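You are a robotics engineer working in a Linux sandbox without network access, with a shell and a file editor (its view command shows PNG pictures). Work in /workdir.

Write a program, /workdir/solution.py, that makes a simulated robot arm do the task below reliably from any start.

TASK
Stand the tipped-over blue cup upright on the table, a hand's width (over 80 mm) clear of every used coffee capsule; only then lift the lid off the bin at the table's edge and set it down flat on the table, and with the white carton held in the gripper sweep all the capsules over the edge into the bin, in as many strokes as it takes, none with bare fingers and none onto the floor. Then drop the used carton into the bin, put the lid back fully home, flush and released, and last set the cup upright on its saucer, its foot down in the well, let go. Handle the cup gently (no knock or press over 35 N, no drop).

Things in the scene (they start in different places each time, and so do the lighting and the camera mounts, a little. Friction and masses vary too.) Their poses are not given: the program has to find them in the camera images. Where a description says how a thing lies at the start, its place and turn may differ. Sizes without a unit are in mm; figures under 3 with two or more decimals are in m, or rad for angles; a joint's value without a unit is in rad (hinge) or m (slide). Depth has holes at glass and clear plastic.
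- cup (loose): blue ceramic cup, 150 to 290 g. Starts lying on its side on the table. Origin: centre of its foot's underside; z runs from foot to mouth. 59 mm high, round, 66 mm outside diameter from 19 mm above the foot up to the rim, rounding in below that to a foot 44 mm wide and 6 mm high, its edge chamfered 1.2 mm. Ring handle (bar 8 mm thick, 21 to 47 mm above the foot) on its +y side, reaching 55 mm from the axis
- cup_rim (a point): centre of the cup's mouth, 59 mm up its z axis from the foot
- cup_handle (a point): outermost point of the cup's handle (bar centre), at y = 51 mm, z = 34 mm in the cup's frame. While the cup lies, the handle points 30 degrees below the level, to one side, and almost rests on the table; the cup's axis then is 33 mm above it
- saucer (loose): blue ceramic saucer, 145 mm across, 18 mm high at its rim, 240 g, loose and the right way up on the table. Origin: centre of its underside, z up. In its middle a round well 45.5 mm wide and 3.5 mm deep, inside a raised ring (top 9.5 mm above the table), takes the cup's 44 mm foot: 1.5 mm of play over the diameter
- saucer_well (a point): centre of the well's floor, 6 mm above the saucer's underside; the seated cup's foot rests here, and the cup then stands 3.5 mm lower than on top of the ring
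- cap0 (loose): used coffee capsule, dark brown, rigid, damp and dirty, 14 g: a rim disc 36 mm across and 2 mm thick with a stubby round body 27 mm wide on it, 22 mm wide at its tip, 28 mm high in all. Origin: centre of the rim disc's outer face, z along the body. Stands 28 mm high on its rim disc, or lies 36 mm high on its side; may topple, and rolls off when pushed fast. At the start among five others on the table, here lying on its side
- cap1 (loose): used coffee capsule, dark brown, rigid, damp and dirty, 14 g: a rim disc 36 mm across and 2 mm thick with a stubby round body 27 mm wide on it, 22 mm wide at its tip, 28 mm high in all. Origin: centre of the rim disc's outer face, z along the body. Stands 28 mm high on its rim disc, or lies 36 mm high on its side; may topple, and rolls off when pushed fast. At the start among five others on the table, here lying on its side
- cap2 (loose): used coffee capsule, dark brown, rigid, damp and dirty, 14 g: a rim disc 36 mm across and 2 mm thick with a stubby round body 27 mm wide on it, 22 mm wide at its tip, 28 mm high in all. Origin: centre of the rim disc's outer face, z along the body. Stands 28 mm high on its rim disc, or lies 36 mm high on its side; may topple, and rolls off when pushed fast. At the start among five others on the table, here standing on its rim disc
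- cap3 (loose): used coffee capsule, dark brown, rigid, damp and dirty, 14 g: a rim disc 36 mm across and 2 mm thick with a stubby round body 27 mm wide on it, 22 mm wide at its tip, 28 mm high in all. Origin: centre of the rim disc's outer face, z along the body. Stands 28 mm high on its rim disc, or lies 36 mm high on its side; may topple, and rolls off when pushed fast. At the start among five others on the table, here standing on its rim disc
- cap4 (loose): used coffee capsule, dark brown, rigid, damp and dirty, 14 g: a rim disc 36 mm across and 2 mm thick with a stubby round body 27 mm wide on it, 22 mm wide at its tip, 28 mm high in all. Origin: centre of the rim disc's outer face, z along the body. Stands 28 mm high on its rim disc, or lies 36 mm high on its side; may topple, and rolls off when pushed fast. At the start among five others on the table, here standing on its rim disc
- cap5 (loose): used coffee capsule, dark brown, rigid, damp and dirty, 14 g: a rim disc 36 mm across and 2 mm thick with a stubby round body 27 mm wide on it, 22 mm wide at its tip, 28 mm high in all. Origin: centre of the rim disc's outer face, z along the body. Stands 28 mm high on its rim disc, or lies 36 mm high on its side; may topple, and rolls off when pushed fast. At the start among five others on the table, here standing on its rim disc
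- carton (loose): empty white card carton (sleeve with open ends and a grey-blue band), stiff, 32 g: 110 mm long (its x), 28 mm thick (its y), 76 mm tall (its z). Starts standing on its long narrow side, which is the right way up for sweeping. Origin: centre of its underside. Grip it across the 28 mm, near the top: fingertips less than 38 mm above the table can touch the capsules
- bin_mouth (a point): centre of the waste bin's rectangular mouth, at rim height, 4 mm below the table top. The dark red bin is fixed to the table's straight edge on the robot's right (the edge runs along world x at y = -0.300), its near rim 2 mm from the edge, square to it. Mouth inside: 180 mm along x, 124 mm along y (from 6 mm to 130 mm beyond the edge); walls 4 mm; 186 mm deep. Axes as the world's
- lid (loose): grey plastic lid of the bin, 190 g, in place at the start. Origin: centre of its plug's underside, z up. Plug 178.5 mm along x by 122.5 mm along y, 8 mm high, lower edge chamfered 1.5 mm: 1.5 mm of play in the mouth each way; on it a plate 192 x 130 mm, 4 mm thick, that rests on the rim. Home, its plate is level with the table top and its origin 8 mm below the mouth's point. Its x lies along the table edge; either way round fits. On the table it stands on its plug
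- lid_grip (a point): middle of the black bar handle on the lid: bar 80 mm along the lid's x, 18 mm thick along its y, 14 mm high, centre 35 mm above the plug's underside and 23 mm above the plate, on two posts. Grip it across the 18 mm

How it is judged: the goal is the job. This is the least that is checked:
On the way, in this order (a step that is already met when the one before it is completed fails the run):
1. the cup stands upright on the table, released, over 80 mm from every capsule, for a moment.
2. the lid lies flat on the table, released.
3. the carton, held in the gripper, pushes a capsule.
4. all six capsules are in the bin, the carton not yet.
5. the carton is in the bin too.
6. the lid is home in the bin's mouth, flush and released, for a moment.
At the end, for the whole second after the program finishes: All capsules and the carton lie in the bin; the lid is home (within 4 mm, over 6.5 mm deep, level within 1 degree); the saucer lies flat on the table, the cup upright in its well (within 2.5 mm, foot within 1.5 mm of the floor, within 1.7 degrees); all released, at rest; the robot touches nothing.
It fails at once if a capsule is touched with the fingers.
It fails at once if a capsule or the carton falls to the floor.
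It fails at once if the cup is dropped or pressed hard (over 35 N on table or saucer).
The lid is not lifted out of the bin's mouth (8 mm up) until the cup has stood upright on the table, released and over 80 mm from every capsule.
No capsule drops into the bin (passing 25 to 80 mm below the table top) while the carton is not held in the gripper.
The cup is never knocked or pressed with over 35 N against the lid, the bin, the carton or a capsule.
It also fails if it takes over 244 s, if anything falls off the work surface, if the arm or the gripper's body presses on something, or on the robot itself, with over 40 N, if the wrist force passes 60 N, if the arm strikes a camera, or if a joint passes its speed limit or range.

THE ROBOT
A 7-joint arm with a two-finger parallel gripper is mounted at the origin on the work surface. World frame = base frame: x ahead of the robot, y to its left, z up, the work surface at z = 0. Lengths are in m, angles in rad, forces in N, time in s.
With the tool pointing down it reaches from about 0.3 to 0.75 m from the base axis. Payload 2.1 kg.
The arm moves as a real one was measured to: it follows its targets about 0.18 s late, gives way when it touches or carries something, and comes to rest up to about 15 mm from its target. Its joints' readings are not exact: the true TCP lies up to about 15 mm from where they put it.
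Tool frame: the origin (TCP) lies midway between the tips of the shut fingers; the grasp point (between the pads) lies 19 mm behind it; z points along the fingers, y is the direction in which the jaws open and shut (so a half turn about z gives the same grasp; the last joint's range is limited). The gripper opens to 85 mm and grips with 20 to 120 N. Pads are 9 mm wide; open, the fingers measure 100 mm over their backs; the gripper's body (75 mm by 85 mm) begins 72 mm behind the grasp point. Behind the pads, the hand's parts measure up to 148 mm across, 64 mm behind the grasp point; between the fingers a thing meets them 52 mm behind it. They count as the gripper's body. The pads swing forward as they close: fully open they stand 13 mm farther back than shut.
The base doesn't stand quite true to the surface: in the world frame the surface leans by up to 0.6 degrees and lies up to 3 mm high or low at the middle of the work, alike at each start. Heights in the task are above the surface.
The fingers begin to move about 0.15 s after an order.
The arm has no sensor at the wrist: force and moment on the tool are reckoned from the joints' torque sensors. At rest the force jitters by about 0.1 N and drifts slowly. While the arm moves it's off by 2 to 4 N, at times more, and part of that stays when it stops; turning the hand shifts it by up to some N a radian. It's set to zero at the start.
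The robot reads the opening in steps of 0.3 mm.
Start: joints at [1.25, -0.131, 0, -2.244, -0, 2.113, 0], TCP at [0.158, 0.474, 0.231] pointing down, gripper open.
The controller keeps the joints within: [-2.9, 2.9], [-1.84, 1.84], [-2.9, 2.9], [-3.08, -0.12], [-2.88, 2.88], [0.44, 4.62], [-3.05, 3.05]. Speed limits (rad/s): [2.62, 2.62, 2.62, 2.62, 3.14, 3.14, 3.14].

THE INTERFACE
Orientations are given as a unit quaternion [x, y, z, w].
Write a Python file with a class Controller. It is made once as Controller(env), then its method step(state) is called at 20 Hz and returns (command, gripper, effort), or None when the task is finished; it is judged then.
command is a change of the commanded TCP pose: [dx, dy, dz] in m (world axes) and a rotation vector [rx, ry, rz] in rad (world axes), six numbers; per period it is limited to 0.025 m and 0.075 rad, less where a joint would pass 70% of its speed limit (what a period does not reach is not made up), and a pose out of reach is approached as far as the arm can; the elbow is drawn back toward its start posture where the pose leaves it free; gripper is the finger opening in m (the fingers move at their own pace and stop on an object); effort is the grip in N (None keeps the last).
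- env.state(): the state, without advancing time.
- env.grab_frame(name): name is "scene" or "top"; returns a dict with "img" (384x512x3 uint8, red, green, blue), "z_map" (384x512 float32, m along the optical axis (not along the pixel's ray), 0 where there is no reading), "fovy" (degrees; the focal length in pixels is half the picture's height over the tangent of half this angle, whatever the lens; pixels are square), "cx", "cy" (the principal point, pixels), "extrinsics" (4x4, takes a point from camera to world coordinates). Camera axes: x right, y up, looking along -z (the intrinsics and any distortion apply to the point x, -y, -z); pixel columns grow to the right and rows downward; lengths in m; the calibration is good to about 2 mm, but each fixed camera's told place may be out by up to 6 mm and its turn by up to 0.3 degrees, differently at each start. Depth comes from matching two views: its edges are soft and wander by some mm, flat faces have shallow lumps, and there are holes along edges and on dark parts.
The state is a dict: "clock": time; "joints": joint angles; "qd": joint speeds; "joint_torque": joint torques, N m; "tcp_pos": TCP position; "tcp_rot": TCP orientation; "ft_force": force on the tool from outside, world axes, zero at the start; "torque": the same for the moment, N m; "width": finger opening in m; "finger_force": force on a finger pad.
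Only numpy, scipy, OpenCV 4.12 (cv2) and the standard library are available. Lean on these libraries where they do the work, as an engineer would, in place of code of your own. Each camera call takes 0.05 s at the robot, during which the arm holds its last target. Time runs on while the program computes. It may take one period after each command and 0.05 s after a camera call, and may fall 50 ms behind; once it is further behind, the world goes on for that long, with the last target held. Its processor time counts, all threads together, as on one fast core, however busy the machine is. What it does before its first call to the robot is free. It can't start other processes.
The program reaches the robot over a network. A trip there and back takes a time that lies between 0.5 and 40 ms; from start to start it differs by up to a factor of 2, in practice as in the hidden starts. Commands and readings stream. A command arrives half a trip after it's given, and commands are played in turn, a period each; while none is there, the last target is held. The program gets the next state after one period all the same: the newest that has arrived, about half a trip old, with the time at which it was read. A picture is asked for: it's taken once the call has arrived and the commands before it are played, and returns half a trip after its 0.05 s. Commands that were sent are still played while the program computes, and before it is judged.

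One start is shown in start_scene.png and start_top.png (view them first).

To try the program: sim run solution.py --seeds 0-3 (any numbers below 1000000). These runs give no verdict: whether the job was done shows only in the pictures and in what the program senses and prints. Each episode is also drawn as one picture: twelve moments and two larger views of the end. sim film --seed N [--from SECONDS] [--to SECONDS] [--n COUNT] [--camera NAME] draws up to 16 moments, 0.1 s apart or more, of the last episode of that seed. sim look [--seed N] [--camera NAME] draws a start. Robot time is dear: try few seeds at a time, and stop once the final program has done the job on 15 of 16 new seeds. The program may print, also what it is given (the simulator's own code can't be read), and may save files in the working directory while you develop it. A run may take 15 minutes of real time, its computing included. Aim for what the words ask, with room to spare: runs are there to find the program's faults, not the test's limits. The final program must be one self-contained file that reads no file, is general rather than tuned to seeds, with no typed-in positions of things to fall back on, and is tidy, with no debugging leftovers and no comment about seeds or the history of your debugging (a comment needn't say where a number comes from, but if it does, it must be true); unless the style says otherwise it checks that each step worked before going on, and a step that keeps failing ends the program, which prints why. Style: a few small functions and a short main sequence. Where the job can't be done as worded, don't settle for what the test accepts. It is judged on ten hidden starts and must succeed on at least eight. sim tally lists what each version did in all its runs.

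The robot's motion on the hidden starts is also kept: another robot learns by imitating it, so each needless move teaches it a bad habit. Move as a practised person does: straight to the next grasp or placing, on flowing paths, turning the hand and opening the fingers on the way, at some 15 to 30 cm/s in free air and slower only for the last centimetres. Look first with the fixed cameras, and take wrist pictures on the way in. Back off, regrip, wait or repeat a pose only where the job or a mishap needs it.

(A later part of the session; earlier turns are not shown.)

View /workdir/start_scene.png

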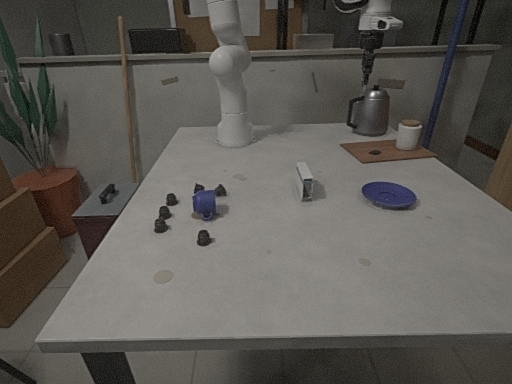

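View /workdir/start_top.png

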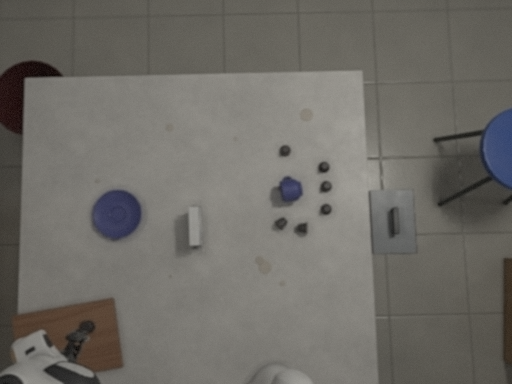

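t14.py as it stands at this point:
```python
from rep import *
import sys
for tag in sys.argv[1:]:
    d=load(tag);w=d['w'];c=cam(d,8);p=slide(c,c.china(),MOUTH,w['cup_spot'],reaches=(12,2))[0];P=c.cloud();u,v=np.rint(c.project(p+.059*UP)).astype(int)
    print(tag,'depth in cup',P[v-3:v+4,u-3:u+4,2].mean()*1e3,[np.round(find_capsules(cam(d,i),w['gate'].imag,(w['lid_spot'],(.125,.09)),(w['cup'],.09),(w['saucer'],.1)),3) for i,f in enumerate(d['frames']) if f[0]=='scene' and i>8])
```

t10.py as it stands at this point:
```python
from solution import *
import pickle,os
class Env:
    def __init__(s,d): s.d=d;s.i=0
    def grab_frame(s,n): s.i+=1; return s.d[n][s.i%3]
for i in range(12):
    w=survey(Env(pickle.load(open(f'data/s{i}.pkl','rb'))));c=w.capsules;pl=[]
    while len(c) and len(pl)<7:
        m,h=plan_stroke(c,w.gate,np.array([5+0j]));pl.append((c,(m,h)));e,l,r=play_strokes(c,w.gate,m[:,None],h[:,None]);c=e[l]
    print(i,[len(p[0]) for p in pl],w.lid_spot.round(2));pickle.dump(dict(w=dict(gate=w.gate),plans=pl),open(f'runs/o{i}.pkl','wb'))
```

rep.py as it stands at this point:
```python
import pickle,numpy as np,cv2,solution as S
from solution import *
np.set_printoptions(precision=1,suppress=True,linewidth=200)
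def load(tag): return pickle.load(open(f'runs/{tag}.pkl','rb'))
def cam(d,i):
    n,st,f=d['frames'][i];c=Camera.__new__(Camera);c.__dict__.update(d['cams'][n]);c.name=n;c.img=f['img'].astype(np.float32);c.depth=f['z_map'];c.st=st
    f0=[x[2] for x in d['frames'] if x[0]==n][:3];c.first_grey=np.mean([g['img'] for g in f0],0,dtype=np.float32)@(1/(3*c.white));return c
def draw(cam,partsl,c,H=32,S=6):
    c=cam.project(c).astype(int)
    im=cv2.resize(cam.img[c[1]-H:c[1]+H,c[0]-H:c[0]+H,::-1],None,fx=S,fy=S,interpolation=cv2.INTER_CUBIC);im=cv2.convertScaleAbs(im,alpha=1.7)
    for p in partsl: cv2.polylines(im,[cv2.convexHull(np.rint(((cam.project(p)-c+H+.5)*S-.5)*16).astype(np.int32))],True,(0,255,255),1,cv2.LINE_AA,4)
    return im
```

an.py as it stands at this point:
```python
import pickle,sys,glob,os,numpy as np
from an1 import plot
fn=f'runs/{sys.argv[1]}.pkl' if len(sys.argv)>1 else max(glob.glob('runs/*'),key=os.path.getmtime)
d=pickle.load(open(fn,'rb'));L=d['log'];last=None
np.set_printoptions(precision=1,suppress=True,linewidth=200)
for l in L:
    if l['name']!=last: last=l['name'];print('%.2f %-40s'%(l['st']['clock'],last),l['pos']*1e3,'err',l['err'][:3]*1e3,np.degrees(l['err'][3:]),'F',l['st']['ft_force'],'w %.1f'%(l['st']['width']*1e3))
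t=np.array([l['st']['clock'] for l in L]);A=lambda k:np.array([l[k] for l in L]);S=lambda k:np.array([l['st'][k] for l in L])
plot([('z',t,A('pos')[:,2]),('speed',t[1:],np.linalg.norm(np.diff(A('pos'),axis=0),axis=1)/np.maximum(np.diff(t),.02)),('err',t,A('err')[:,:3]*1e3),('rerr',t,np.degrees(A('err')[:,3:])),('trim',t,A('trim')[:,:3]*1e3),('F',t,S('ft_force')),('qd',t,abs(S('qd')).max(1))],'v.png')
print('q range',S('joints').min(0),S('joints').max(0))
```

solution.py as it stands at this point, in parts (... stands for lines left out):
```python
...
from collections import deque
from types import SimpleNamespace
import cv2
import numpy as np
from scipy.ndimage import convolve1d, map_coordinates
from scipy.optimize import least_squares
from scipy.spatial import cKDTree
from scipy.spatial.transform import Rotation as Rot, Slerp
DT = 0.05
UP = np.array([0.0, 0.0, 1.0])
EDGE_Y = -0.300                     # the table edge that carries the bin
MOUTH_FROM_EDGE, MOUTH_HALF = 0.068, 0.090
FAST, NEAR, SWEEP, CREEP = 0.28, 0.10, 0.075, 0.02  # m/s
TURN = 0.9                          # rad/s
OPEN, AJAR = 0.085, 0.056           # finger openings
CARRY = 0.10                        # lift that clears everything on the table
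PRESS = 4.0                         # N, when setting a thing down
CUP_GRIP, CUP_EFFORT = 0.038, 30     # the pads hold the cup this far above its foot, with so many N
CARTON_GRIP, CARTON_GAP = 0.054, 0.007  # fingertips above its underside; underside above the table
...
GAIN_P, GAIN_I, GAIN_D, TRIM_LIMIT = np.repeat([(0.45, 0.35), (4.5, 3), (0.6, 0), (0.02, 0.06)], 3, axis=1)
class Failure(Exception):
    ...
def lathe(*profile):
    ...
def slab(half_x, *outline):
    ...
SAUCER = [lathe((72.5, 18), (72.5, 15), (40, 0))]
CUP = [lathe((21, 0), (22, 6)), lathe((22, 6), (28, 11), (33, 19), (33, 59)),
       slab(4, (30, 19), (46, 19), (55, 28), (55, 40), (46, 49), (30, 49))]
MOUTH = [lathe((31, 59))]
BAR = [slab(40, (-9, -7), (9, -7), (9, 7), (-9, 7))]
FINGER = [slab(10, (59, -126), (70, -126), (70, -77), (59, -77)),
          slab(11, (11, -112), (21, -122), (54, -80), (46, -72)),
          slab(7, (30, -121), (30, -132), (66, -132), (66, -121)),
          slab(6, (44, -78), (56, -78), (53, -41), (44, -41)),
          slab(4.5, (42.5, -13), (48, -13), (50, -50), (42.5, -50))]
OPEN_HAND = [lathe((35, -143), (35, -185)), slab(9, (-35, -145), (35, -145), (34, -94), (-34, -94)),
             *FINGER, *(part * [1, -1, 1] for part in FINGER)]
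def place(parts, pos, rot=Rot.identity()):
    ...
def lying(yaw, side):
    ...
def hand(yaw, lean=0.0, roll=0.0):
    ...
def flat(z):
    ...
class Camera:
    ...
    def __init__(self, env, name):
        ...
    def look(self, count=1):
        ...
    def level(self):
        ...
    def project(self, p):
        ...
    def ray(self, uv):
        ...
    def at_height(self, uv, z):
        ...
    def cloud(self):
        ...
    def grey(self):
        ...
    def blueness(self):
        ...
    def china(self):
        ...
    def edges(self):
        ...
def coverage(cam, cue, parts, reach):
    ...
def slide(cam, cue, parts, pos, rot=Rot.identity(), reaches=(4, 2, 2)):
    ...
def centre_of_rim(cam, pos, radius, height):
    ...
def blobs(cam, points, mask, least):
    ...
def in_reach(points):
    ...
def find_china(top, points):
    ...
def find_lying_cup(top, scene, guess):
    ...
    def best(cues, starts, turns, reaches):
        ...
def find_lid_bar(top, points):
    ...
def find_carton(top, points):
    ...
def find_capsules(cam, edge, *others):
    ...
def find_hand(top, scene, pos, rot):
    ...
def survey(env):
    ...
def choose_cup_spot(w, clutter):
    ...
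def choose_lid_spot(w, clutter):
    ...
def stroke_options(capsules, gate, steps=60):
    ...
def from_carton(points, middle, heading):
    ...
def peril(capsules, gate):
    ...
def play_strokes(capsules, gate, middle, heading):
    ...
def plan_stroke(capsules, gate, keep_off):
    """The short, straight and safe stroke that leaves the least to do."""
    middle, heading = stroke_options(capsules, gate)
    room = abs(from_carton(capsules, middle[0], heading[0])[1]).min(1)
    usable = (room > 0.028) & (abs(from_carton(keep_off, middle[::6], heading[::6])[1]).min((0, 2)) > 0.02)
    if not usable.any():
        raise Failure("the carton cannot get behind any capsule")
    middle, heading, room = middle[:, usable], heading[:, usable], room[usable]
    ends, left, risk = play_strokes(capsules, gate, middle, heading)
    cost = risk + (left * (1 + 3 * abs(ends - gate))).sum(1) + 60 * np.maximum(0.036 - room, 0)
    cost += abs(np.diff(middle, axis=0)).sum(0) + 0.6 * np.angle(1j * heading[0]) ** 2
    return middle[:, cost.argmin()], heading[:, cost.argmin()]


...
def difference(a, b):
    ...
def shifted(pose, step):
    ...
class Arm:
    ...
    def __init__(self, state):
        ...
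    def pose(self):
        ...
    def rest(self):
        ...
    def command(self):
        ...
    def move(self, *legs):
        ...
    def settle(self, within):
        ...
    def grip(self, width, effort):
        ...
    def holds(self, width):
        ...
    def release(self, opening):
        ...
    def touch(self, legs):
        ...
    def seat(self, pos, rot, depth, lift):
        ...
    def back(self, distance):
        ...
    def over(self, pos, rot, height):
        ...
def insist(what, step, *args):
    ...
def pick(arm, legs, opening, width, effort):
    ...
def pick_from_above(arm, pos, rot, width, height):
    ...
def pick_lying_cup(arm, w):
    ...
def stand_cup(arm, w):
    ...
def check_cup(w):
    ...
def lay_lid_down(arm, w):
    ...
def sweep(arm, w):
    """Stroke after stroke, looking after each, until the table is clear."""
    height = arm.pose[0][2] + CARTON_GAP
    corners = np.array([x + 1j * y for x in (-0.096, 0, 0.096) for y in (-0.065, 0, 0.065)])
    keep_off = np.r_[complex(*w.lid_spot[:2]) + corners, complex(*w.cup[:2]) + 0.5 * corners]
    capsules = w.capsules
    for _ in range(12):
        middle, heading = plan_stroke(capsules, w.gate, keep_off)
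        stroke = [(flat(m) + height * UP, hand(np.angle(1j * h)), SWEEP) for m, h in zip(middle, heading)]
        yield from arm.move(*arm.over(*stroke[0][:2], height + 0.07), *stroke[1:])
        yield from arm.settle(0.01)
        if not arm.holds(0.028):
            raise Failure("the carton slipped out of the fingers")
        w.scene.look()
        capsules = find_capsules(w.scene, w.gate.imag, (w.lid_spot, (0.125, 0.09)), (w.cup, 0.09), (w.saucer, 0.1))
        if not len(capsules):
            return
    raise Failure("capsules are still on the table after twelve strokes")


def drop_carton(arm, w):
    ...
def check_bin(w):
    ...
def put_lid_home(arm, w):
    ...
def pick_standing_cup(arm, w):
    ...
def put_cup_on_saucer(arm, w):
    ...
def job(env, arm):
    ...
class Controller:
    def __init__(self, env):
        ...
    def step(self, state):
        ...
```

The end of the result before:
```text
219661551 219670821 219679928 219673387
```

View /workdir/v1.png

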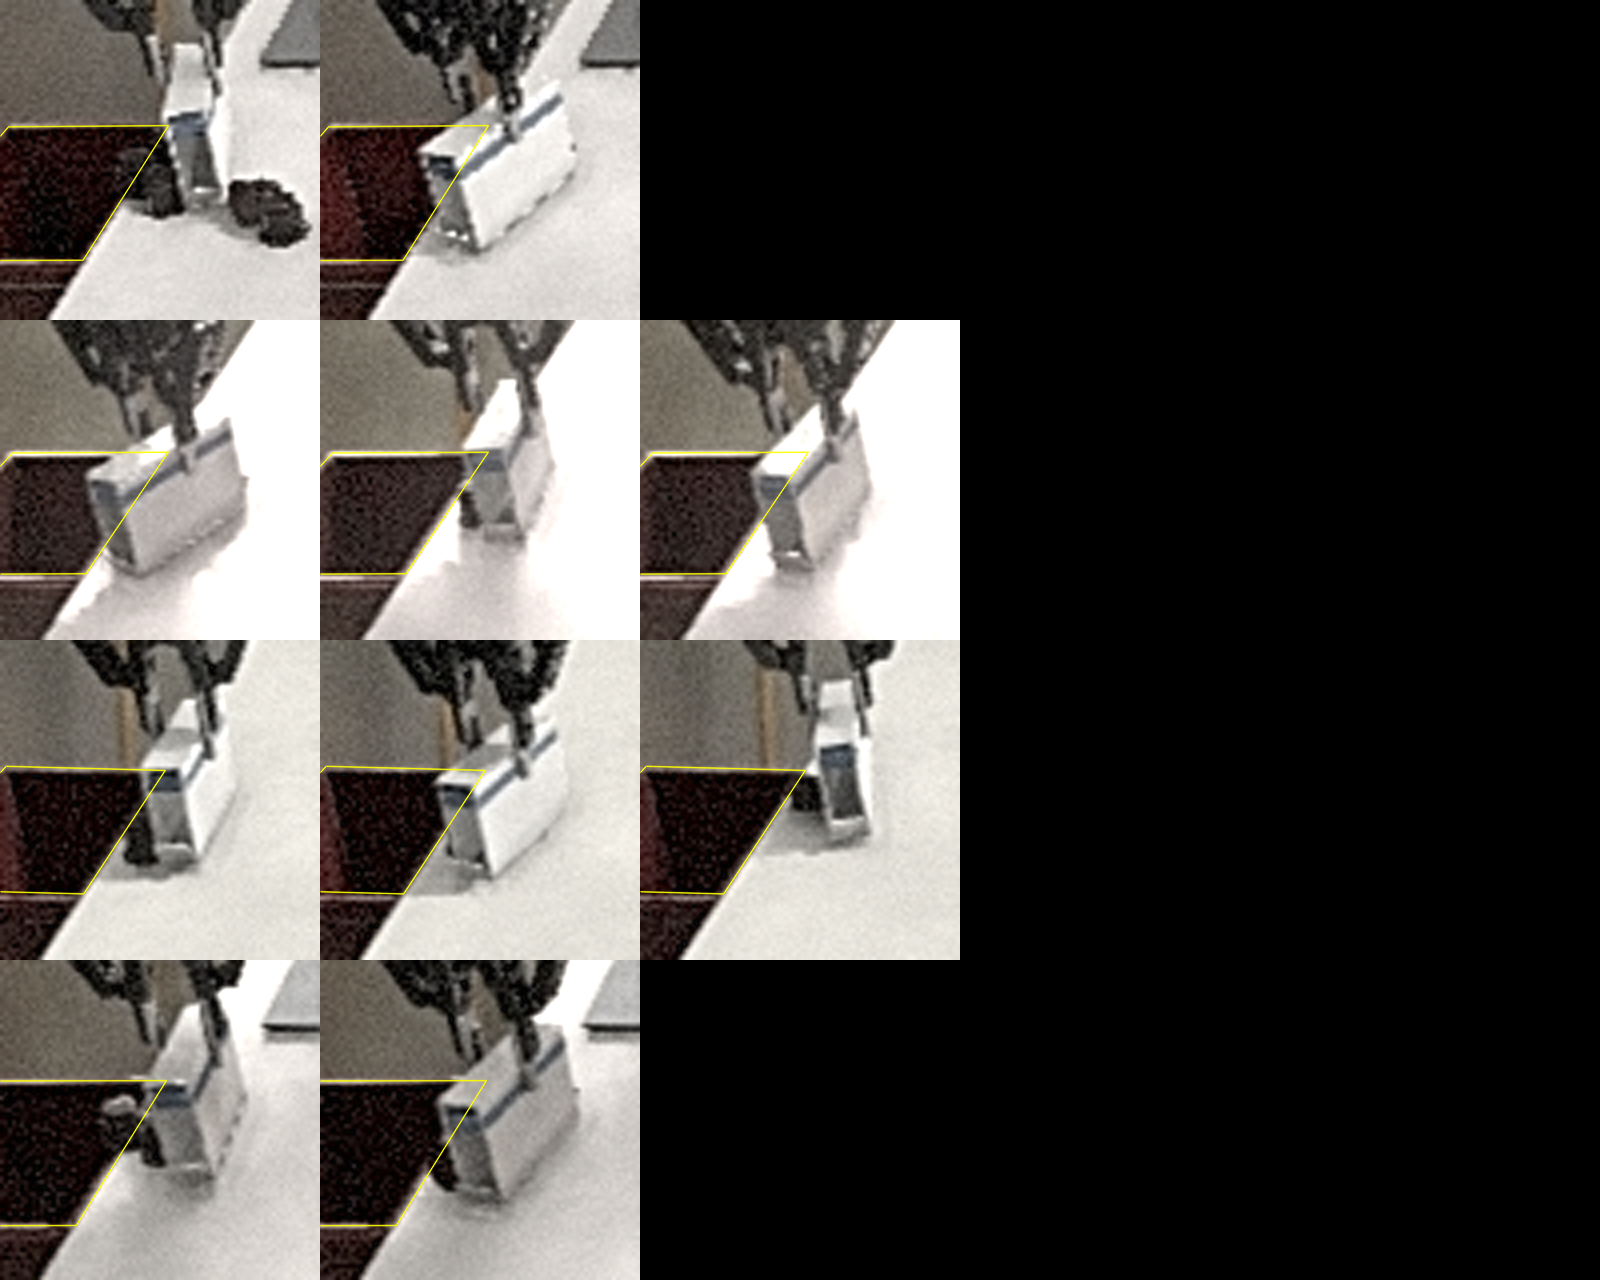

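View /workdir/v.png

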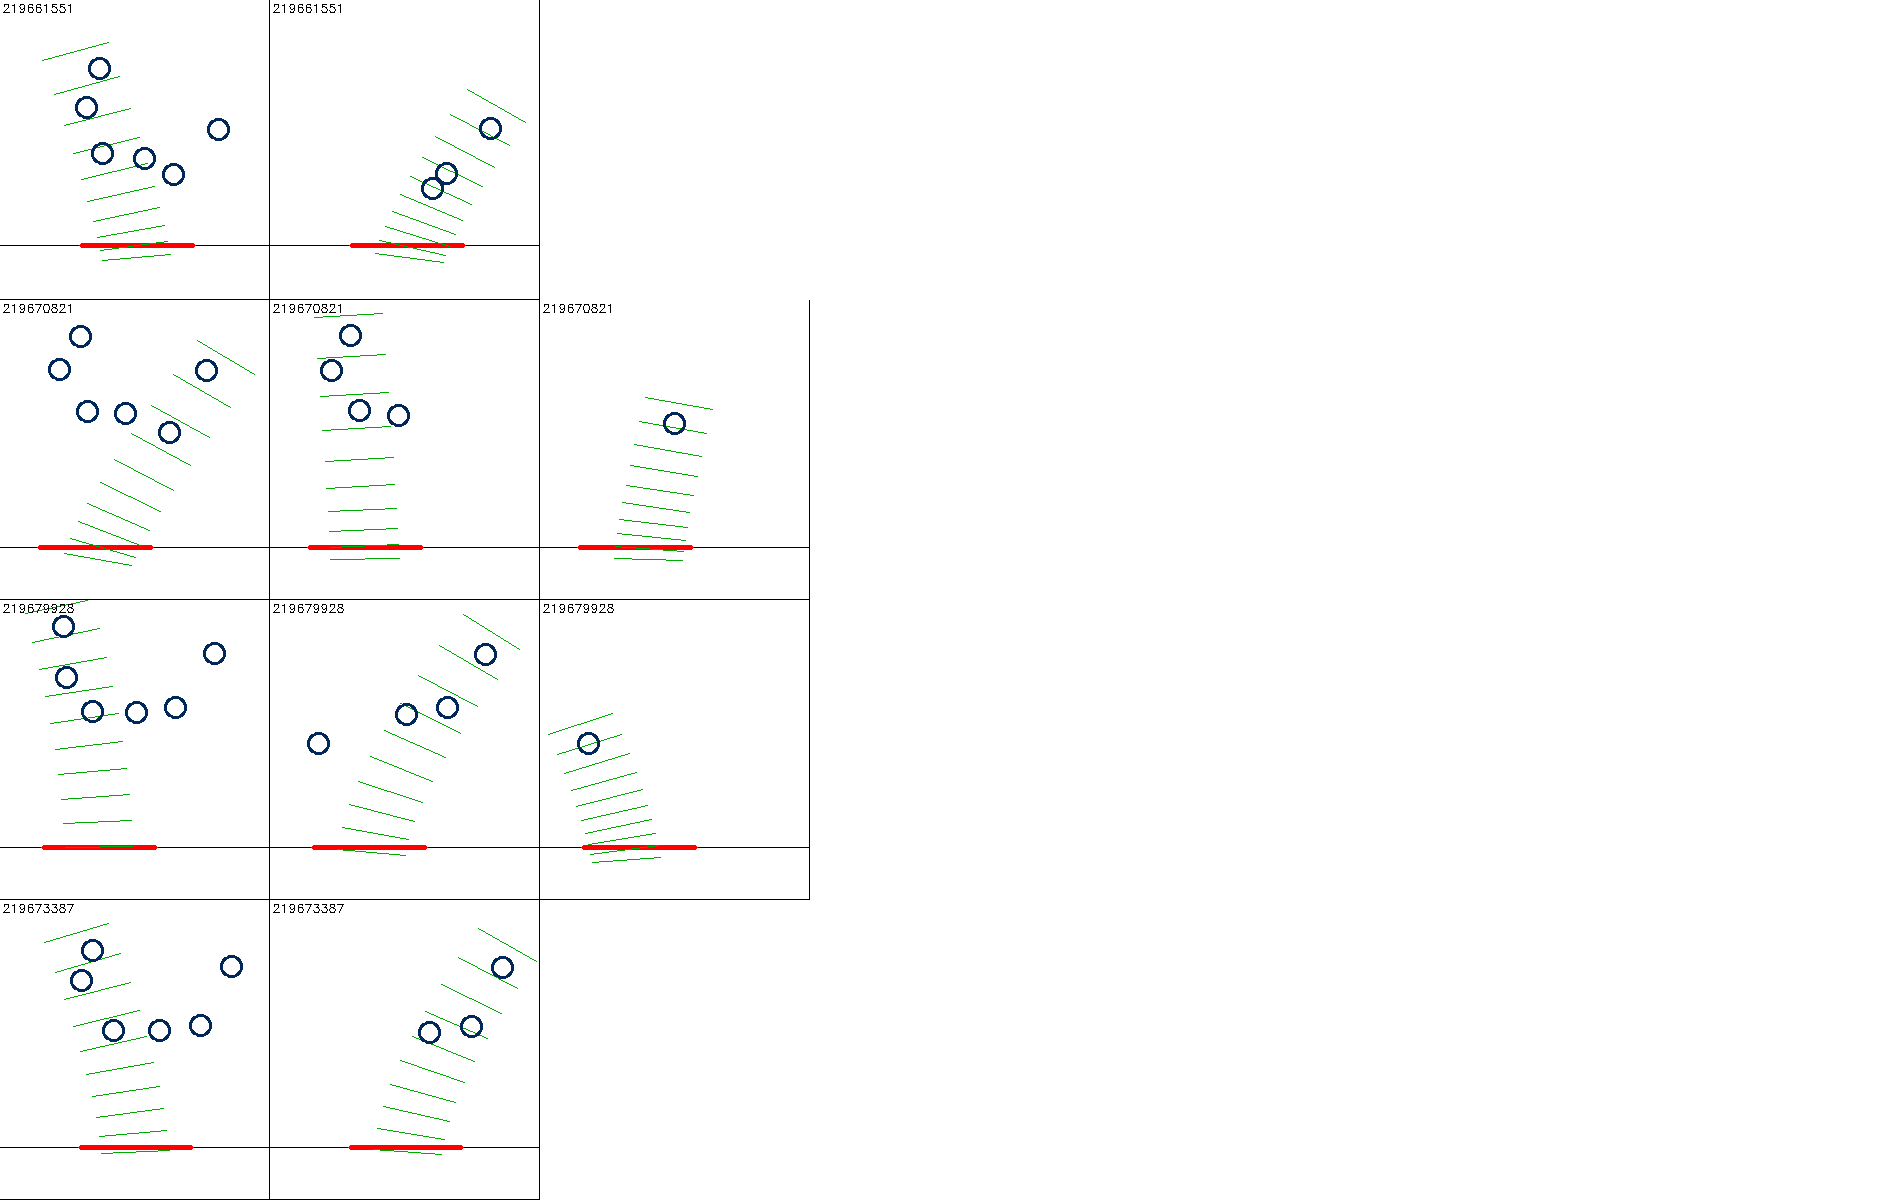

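```bash
cd /workdir; python3 - <<'E'
s=open('solution.py').read()
def rep(a,b):
    global s
    assert a in s,a
    s=s.replace(a,b)
rep('''    cost += abs(np.diff(middle''','''    tips = np.concatenate([middle + heading * (0.029 + side) for side in (0.06j, -0.06j)])
    cost += 25 * peril(tips, gate).max(0)
    cost += abs(np.diff(middle''')
rep("(w.lid_spot, (0.125, 0.09))","(w.lid_spot, (0.105, 0.075))")
open('solution.py','w').write(s)
E
sed -i 's/(.125,.09)/(.105,.075)/' t14.py mid.py; python3 t14.py 217822656 218937671 218961160 219142556 219661551 219673387 | sed 's/array//g'; python3 t10.py | cut -c1-20 | tr '\n' ' '; rm runs/o*
cat > bin.py <<'E'
from rep import *
import sys
ims=[]
for tag in sys.argv[1:]:
    d=load(tag);w=d['w'];i=[i for i,f in enumerate(d['frames']) if f[0]=='top' and i>9][0];c=cam(d,i);u,v=c.project(w['bar']*[1,1,0]).astype(int);sl=np.s_[v-50:v+50,u-40:u+60]
    P=c.cloud();h=cv2.applyColorMap(np.clip((P[...,2]+.2)/.12*255,0,255).astype(np.uint8),cv2.COLORMAP_TURBO);h[c.depth==0]=0
    print((abs(P-w['bar']*[1,1,0])<[.07,.045,.03]).all(-1).sum())
    ims.append(cv2.resize(np.vstack([cv2.convertScaleAbs(c.img[sl][...,::-1],alpha=3),h[sl]]),None,fx=4,fy=4,interpolation=cv2.INTER_CUBIC))
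cv2.imwrite('v.png',np.hstack(ims))
E
python3 bin.py 219661551 219670821 219679928 219673387
```

View /workdir/v.png

```text
217822656 depth in cup 8.529734443998825 [([0.5-0.2j, 0.4-0.j , 0.4-0.1j, 0.4-0.2j]), ([0.4-0.j , 0.4-0.1j]), ([], dtype=float64), ([], dtype=float64)]
218937671 depth in cup 11.812656477065204 [([0.7+0.1j, 0.7-0.1j, 0.6-0.1j, 0.6-0.3j]), ([], dtype=float64), ([], dtype=float64)]
218961160 depth in cup 34.03906482643075 [([0.7-0.1j, 0.7-0.2j, 0.6-0.2j, 0.6-0.2j]), ([0.7-0.2j]), ([], dtype=float64), ([], dtype=float64)]
219142556 depth in cup 11.162033972504428 [([0.5+0.1j, 0.5-0.1j, 0.4+0.j , 0.5-0.1j]), ([0.5-0.1j]), ([], dtype=float64), ([], dtype=float64)]
219661551 depth in cup 8.44599540630829 [([0.7-0.1j, 0.6-0.2j, 0.6-0.2j]), ([], dtype=float64), ([], dtype=float64)]
219673387 depth in cup 8.029059157175272 [([0.7-0.1j, 0.7+0.j , 0.6-0.1j]), ([], dtype=float64), ([], dtype=float64)]
0 [6, 3, 1] [ 0.3  - 1 [6, 3, 1] [0.64 0. 2 [6, 3, 1] [ 0.28 - 3 [6, 3] [ 0.28 -0.1 4 [6, 3, 1] [0.28 0. 5 [6, 3] [0.22 0.24  6 [6, 3] [ 0.3  -0.1 7 [6, 3, 1] [0.68 0. 8 [6, 3] [0.26 0.2   9 [6, 3] [ 0.3  -0.1 10 [6, 3] [ 0.3  -0. 11 [6, 3, 2] [0.7  0 0
0
0
0
```

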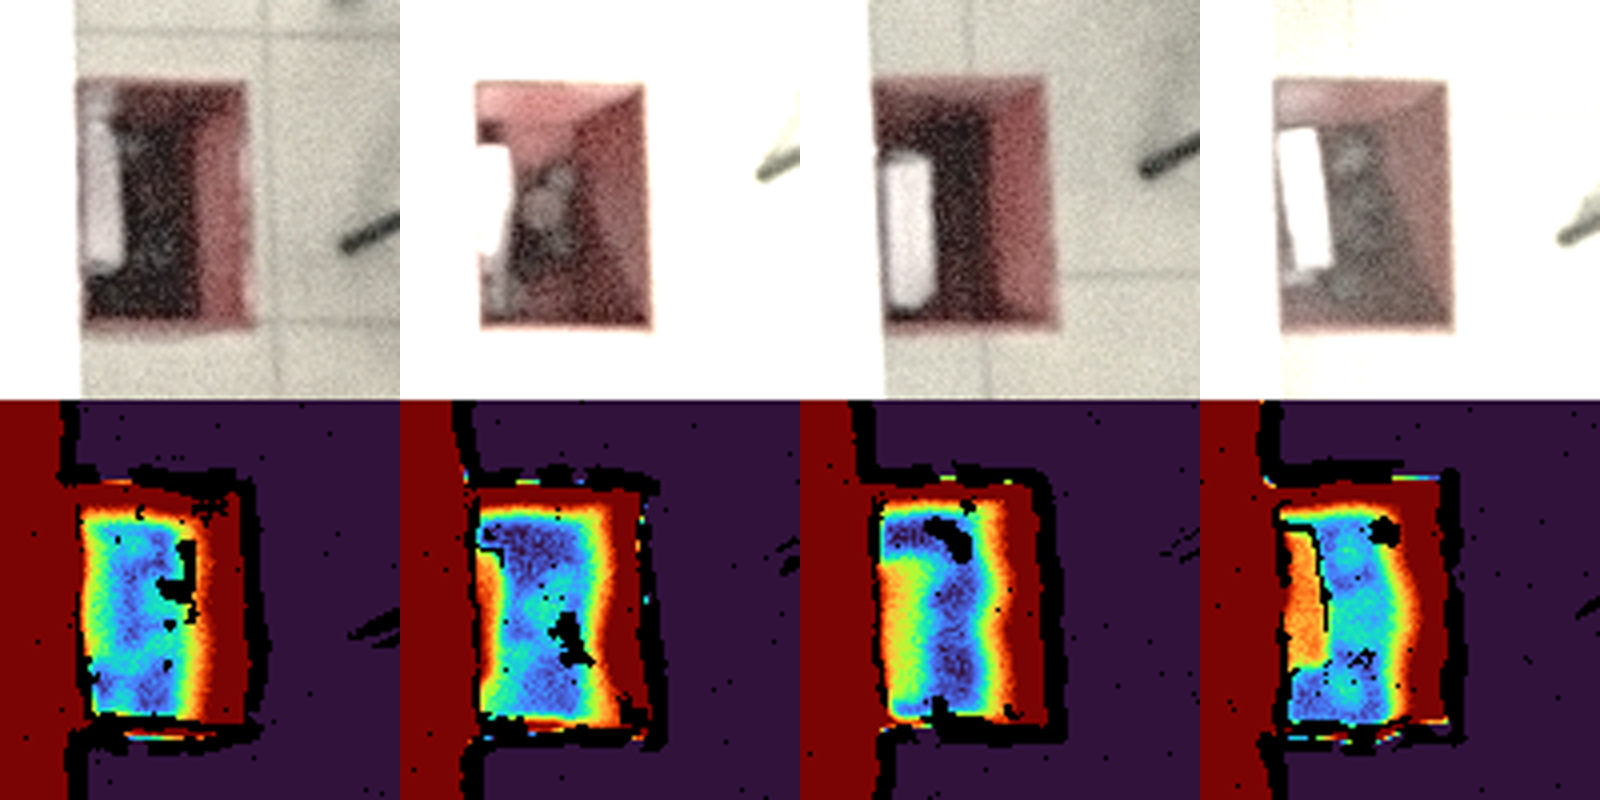

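```bash
cd /workdir; cat > clr.py <<'E'
from rep import *
import sys
rng=np.random.default_rng(0)
def fill(parts,n=300):
    o=[]
    for p in parts:
        i=rng.integers(len(p),size=(n,2));a=rng.random((n,1));o+=[p,p[i[:,0]]*a+p[i[:,1]]*(1-a)]
    return np.vstack(o)
H=fill(OPEN_HAND+[slab(19,(-74,-83),(74,-83),(74,-125),(-74,-125))],200)
def cyl(P,c,r,h): return np.hypot(np.maximum(abs(P[:,0]+1j*P[:,1]-c)-r,0),np.maximum(P[:,2]-h,0)).min()
def box(P,c,yaw,half): q=Rot.from_euler('z',-yaw).apply(P-c);return np.linalg.norm(np.maximum(abs(q)-half,0),axis=1).min()
CART=fill([slab(55,(-14,-22),(14,-22),(14,54),(-14,54))],1500)
for tag in sys.argv[1:]:
    d=load(tag);w=d['w'];off=d['log'][-1]['off'];m={};ph=0;last='';k=-1
    def upd(k,v): m[k]=min(m.get(k,9),v)
    big={}
    for j,l in enumerate(d['log']):
        n=l['name'];r=Rot.from_quat(l['st']['tcp_rot']);p=l['st']['tcp_pos']+off;P=r.apply(H)+p
        if n.startswith('sweep'): ph=2
        elif n.startswith('lay_lid') : ph=1
        if n=='sweep/move' and last!=n: k+=1
        if ph<2: upd('hand-cap',min(cyl(P,c,.018,.036) for c in w['capsules']))
        if ph<1: upd('hand-carton',box(P,w['carton'],w['carton_yaw'],[.055,.014,.076]));upd('hand-table',P[:,2].min() if p[1]>-.28 else 1);upd('hand-saucer',cyl(P,complex(*w['saucer'][:2]),.0725,.018))
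        if n.startswith('stand_cup'): upd('cup-carton',box((p-.021*r.apply(UP))[None],w['carton'],w['carton_yaw'],[.055,.014,.076])-.05)
        if n.startswith('lay_lid/') or n.startswith('lay_lid_down'): upd('lid-carton',box(fill([slab(96,(-65,-23),(65,-23))])+p,w['carton'],w['carton_yaw'],[.055,.014,.076]));upd('lid-cap',min(cyl(fill([slab(96,(-65,-23),(65,-23))])+p,c,.018,.036) for c in w['capsules']))
        if ph>=1 and not n.startswith(('put_cup','move','settle')) and l['st']['width']<.06: upd('hand-cup',cyl(P,complex(*w['cup'][:2]),.04,.059))
        if n=='sweep/move':
            upd('sweepz',p[2])
            if p[2]>.072: upd('carton-cap',min(cyl(r.apply(CART)+p,c,.018,.036) for c in d['plans'][k][0]))
        if j>6:
            F=np.linalg.norm(l['st']['ft_force']-np.median([x['st']['ft_force'] for x in d['log'][max(j-25,0):j]],0))
            if F>7: big[n]=max(big.get(n,0),round(F))
        last=n
    print(tag,{k:round(v*1e3) for k,v in m.items()},big)
E
python3 clr.py 217822656 218937671 218961160 219661551 219670821 219679928 219673387; python3 an.py 219679928 | cut -c1-110
```

View /workdir/v.png

```text
217822656 {'hand-cap': 30, 'hand-carton': 27, 'hand-table': 16, 'hand-saucer': 32, 'cup-carton': 46, 'hand-cup': 137, 'sweepz': 55, 'carton-cap': 17} {'pick_lying_cup/pick/grip': 14, 'lid_off/touch': 22, 'lid_off/release': 8, 'pick_standing_cup/pick/grip': 16, 'cup_on_saucer/seat/touch': 11}
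218937671 {'hand-cap': 23, 'hand-carton': 26, 'hand-table': 17, 'hand-saucer': 26, 'cup-carton': 24, 'hand-cup': 141, 'sweepz': 54, 'carton-cap': 0} {'sweep/move': 12}
218961160 {'hand-cap': 27, 'hand-carton': 27, 'hand-table': 16, 'hand-saucer': 26, 'cup-carton': 36, 'hand-cup': 143, 'sweepz': 54, 'carton-cap': 12} {'lid_off/release': 9}
219661551 {'hand-cap': 28, 'hand-carton': 51, 'hand-table': 16, 'hand-saucer': 25, 'cup-carton': 48, 'lid-carton': 227, 'lid-cap': 67, 'hand-cup': 141, 'sweepz': 54, 'carton-cap': 18} {'lay_lid_down/release': 7, 'pick/grip': 10, 'put_lid_home/seat': 10}
219670821 {'hand-cap': 28, 'hand-carton': 36, 'hand-table': 17, 'hand-saucer': 31, 'cup-carton': 70, 'lid-carton': 20, 'lid-cap': 59, 'hand-cup': 106, 'sweepz': 54, 'carton-cap': 13} {'stand_cup/touch': 8, 'pick/grip': 8, 'lay_lid_down/release': 14, 'put_lid_home/seat/touch': 8, 'put_lid_home/release': 9}
219679928 {'hand-cap': 33, 'hand-carton': 30, 'hand-table': 17, 'hand-saucer': 35, 'cup-carton': 63, 'lid-carton': 20, 'lid-cap': 59, 'hand-cup': 120, 'sweepz': 54, 'carton-cap': 17} {'lay_lid_down/touch': 8, 'lay_lid_down/release': 16, 'put_cup_on_saucer/seat/touch': 12, 'put_cup_on_saucer/release': 9}
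219673387 {'hand-cap': 34, 'hand-carton': 43, 'hand-table': 17, 'hand-saucer': 29, 'cup-carton': 82, 'lid-carton': 257, 'lid-cap': 92, 'hand-cup': 131, 'sweepz': 54, 'carton-cap': 17} {'lay_lid_down/release': 12, 'sweep/move': 8, 'put_lid_home/seat': 10}
0.00 pick_lying_cup/move                      [157.6 474.3 230.1] err [0. 0. 0.] [0. 0. 0.] F [0. 0. 0.] w 85.
3.34 pick_lying_cup/settle                    [546.   87.   73.7] err [-2.4  1.9 -2.1] [ 0.1  0.4 -0.6] F [-0.
3.49 pick_lying_cup/pick                      [539.8  89.6  73.6] err [0. 0. 0.] [0. 0. 0.] F [-0.3  0.8 -3.3]
5.22 pick_lying_cup/pick/settle               [549.5  31.6  19.8] err [-1.1  1.4  0.3] [ 0.1  0.7 -0. ] F [ 0.
5.47 pick_lying_cup/pick/grip                 [550.5  31.1  19.3] err [-0.2  2.6  1.3] [0.  0.4 0.1] F [ 1.   
6.07 stand_cup/touch                          [551.1  29.5  19.2] err [0. 0. 0.] [0. 0. 0.] F [ 0.8  1.2 -0.1]
10.52 stand_cup/release                        [582.7 286.5  26.8] err [0. 0. 0.] [0. 0. 0.] F [-0.3 -3.8  3.4
10.82 pick                                     [583.1 286.8  26.6] err [ 0.4  0.3 -0.1] [ 0.2 -0.1 -0. ] F [ 0
14.82 pick/settle                              [ 486.8 -364.5   12.7] err [-3.2  3.9  1.1] [0.5 0.1 0.4] F [ 1
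15.22 pick/grip                                [ 489.8 -367.9   11.3] err [-0.2  0.7  0.7] [ 0.2 -0.   0.2] F 
15.82 lay_lid_down/touch                       [ 490.  -373.3   10.6] err [0. 0. 0.] [0. 0. 0.] F [ 0.8 -2.   
21.24 lay_lid_down/release                     [222.6 240.4  17.4] err [0. 0. 0.] [0. 0. 0.] F [ 1.7 -3.7  8.3
21.54 pick                                     [223.9 241.   17.4] err [ 1.4  0.6 -0.1] [ 0.1 -0.3 -0.4] F [ 4
23.79 pick/settle                              [404.6 220.8  56.9] err [-4.3 -0.6  1.4] [ 0.1  0.4 -0.4] F [ 1
24.04 pick/grip                                [406.1 221.2  54.9] err [-2.1 -0.4  1.7] [ 0.1  0.2 -0.2] F [ 1
24.64 sweep/move                               [408.5 221.6  54.5] err [0. 0. 0.] [0. 0. 0.] F [ 0.4 -2.1  0.7
33.15 sweep/settle                             [ 488.5 -317.9   60.5] err [-1.4  1.7 -1. ] [-0.5  0.  -0.3] F 
33.30 sweep/move                               [ 489.1 -319.8   60.7] err [-0.9  2.2 -0.8] [-0.4 -0.  -0.2] F 
43.03 sweep/settle                             [ 489.  -318.4   60.8] err [-1.1  1.4 -0.7] [-0.5 -0.2 -0.7] F 
43.13 sweep/move                               [ 489.1 -319.8   61.2] err [-0.8  1.8 -0.2] [-0.5 -0.2 -0.7] F 
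49.50 sweep/settle                             [ 468.6 -317.9   60.6] err [-1.   2.2 -0.9] [-0.3 -0.1  1.1] F 
49.65 drop_carton/move                         [ 468.8 -320.3   60.7] err [-1.2  1.8 -0.7] [-0.3 -0.1  1.1] F 
50.92 drop_carton/release                      [ 486.6 -369.9   23.8] err [0. 0. 0.] [0. 0. 0.] F [ 2.5 -1.  -
51.22 pick                                     [ 487.5 -370.3   21.4] err [ 1.  -0.4 -2.5] [-0.  -0.1  0.1] F 
55.02 pick/settle                              [222.2 239.1  19.9] err [-1.6 -2.3  1.5] [-0.1  0.2  0.3] F [ 2
55.17 pick/grip                                [222.2 239.6  18.4] err [-1.8 -1.3  1.8] [-0.2  0.1  0.3] F [ 2
55.77 put_lid_home/seat/touch                  [223.7 240.3  18.5] err [0. 0. 0.] [0. 0. 0.] F [ 2.5 -1.6  0.5
61.38 put_lid_home/release                     [ 490.4 -373.4   12.5] err [0. 0. 0.] [0. 0. 0.] F [ 0.8 -0.3  
61.68 pick                                     [ 490.8 -373.2   12.4] err [ 0.4  0.2 -0.1] [ 0.1 -0.1 -0. ] F 
66.16 pick/settle                              [579.1 285.7  28.7] err [-3.8  0.1  0.5] [0.2 0.7 0.2] F [-0.7 
66.41 pick/grip                                [582.1 285.8  27.8] err [-1.1 -1.3  1.3] [0.2 0.4 0. ] F [-0.5 
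67.01 put_cup_on_saucer/seat/touch             [585.  286.4  27.8] err [0. 0. 0.] [0. 0. 0.] F [-1.4 -3.3  2.6
70.16 put_cup_on_saucer/release                [489.  402.5  33.9] err [0. 0. 0.] [0. 0. 0.] F [-1.7 -5.8  7.5
70.46 put_cup_on_saucer/move                   [489.3 402.8  33. ] err [ 0.3  0.4 -1. ] [ 0.  -0.1  0.1] F [-0
71.51 put_cup_on_saucer/settle                 [478.8 346.6  92.6] err [5.7 2.1 0.5] [-0.  -1.  -0.3] F [-0.3 
71.76                                          [474.1 342.1  92.9] err [ 2.6  2.9 -4.6] [-0.2 -0.5 -0. ] F [ 0
q range [-0.6 -0.6 -0.3 -3.  -0.7  1.9 -2.5] [ 1.3  0.7  0.8 -1.5  1.8  2.8  0.7]
```

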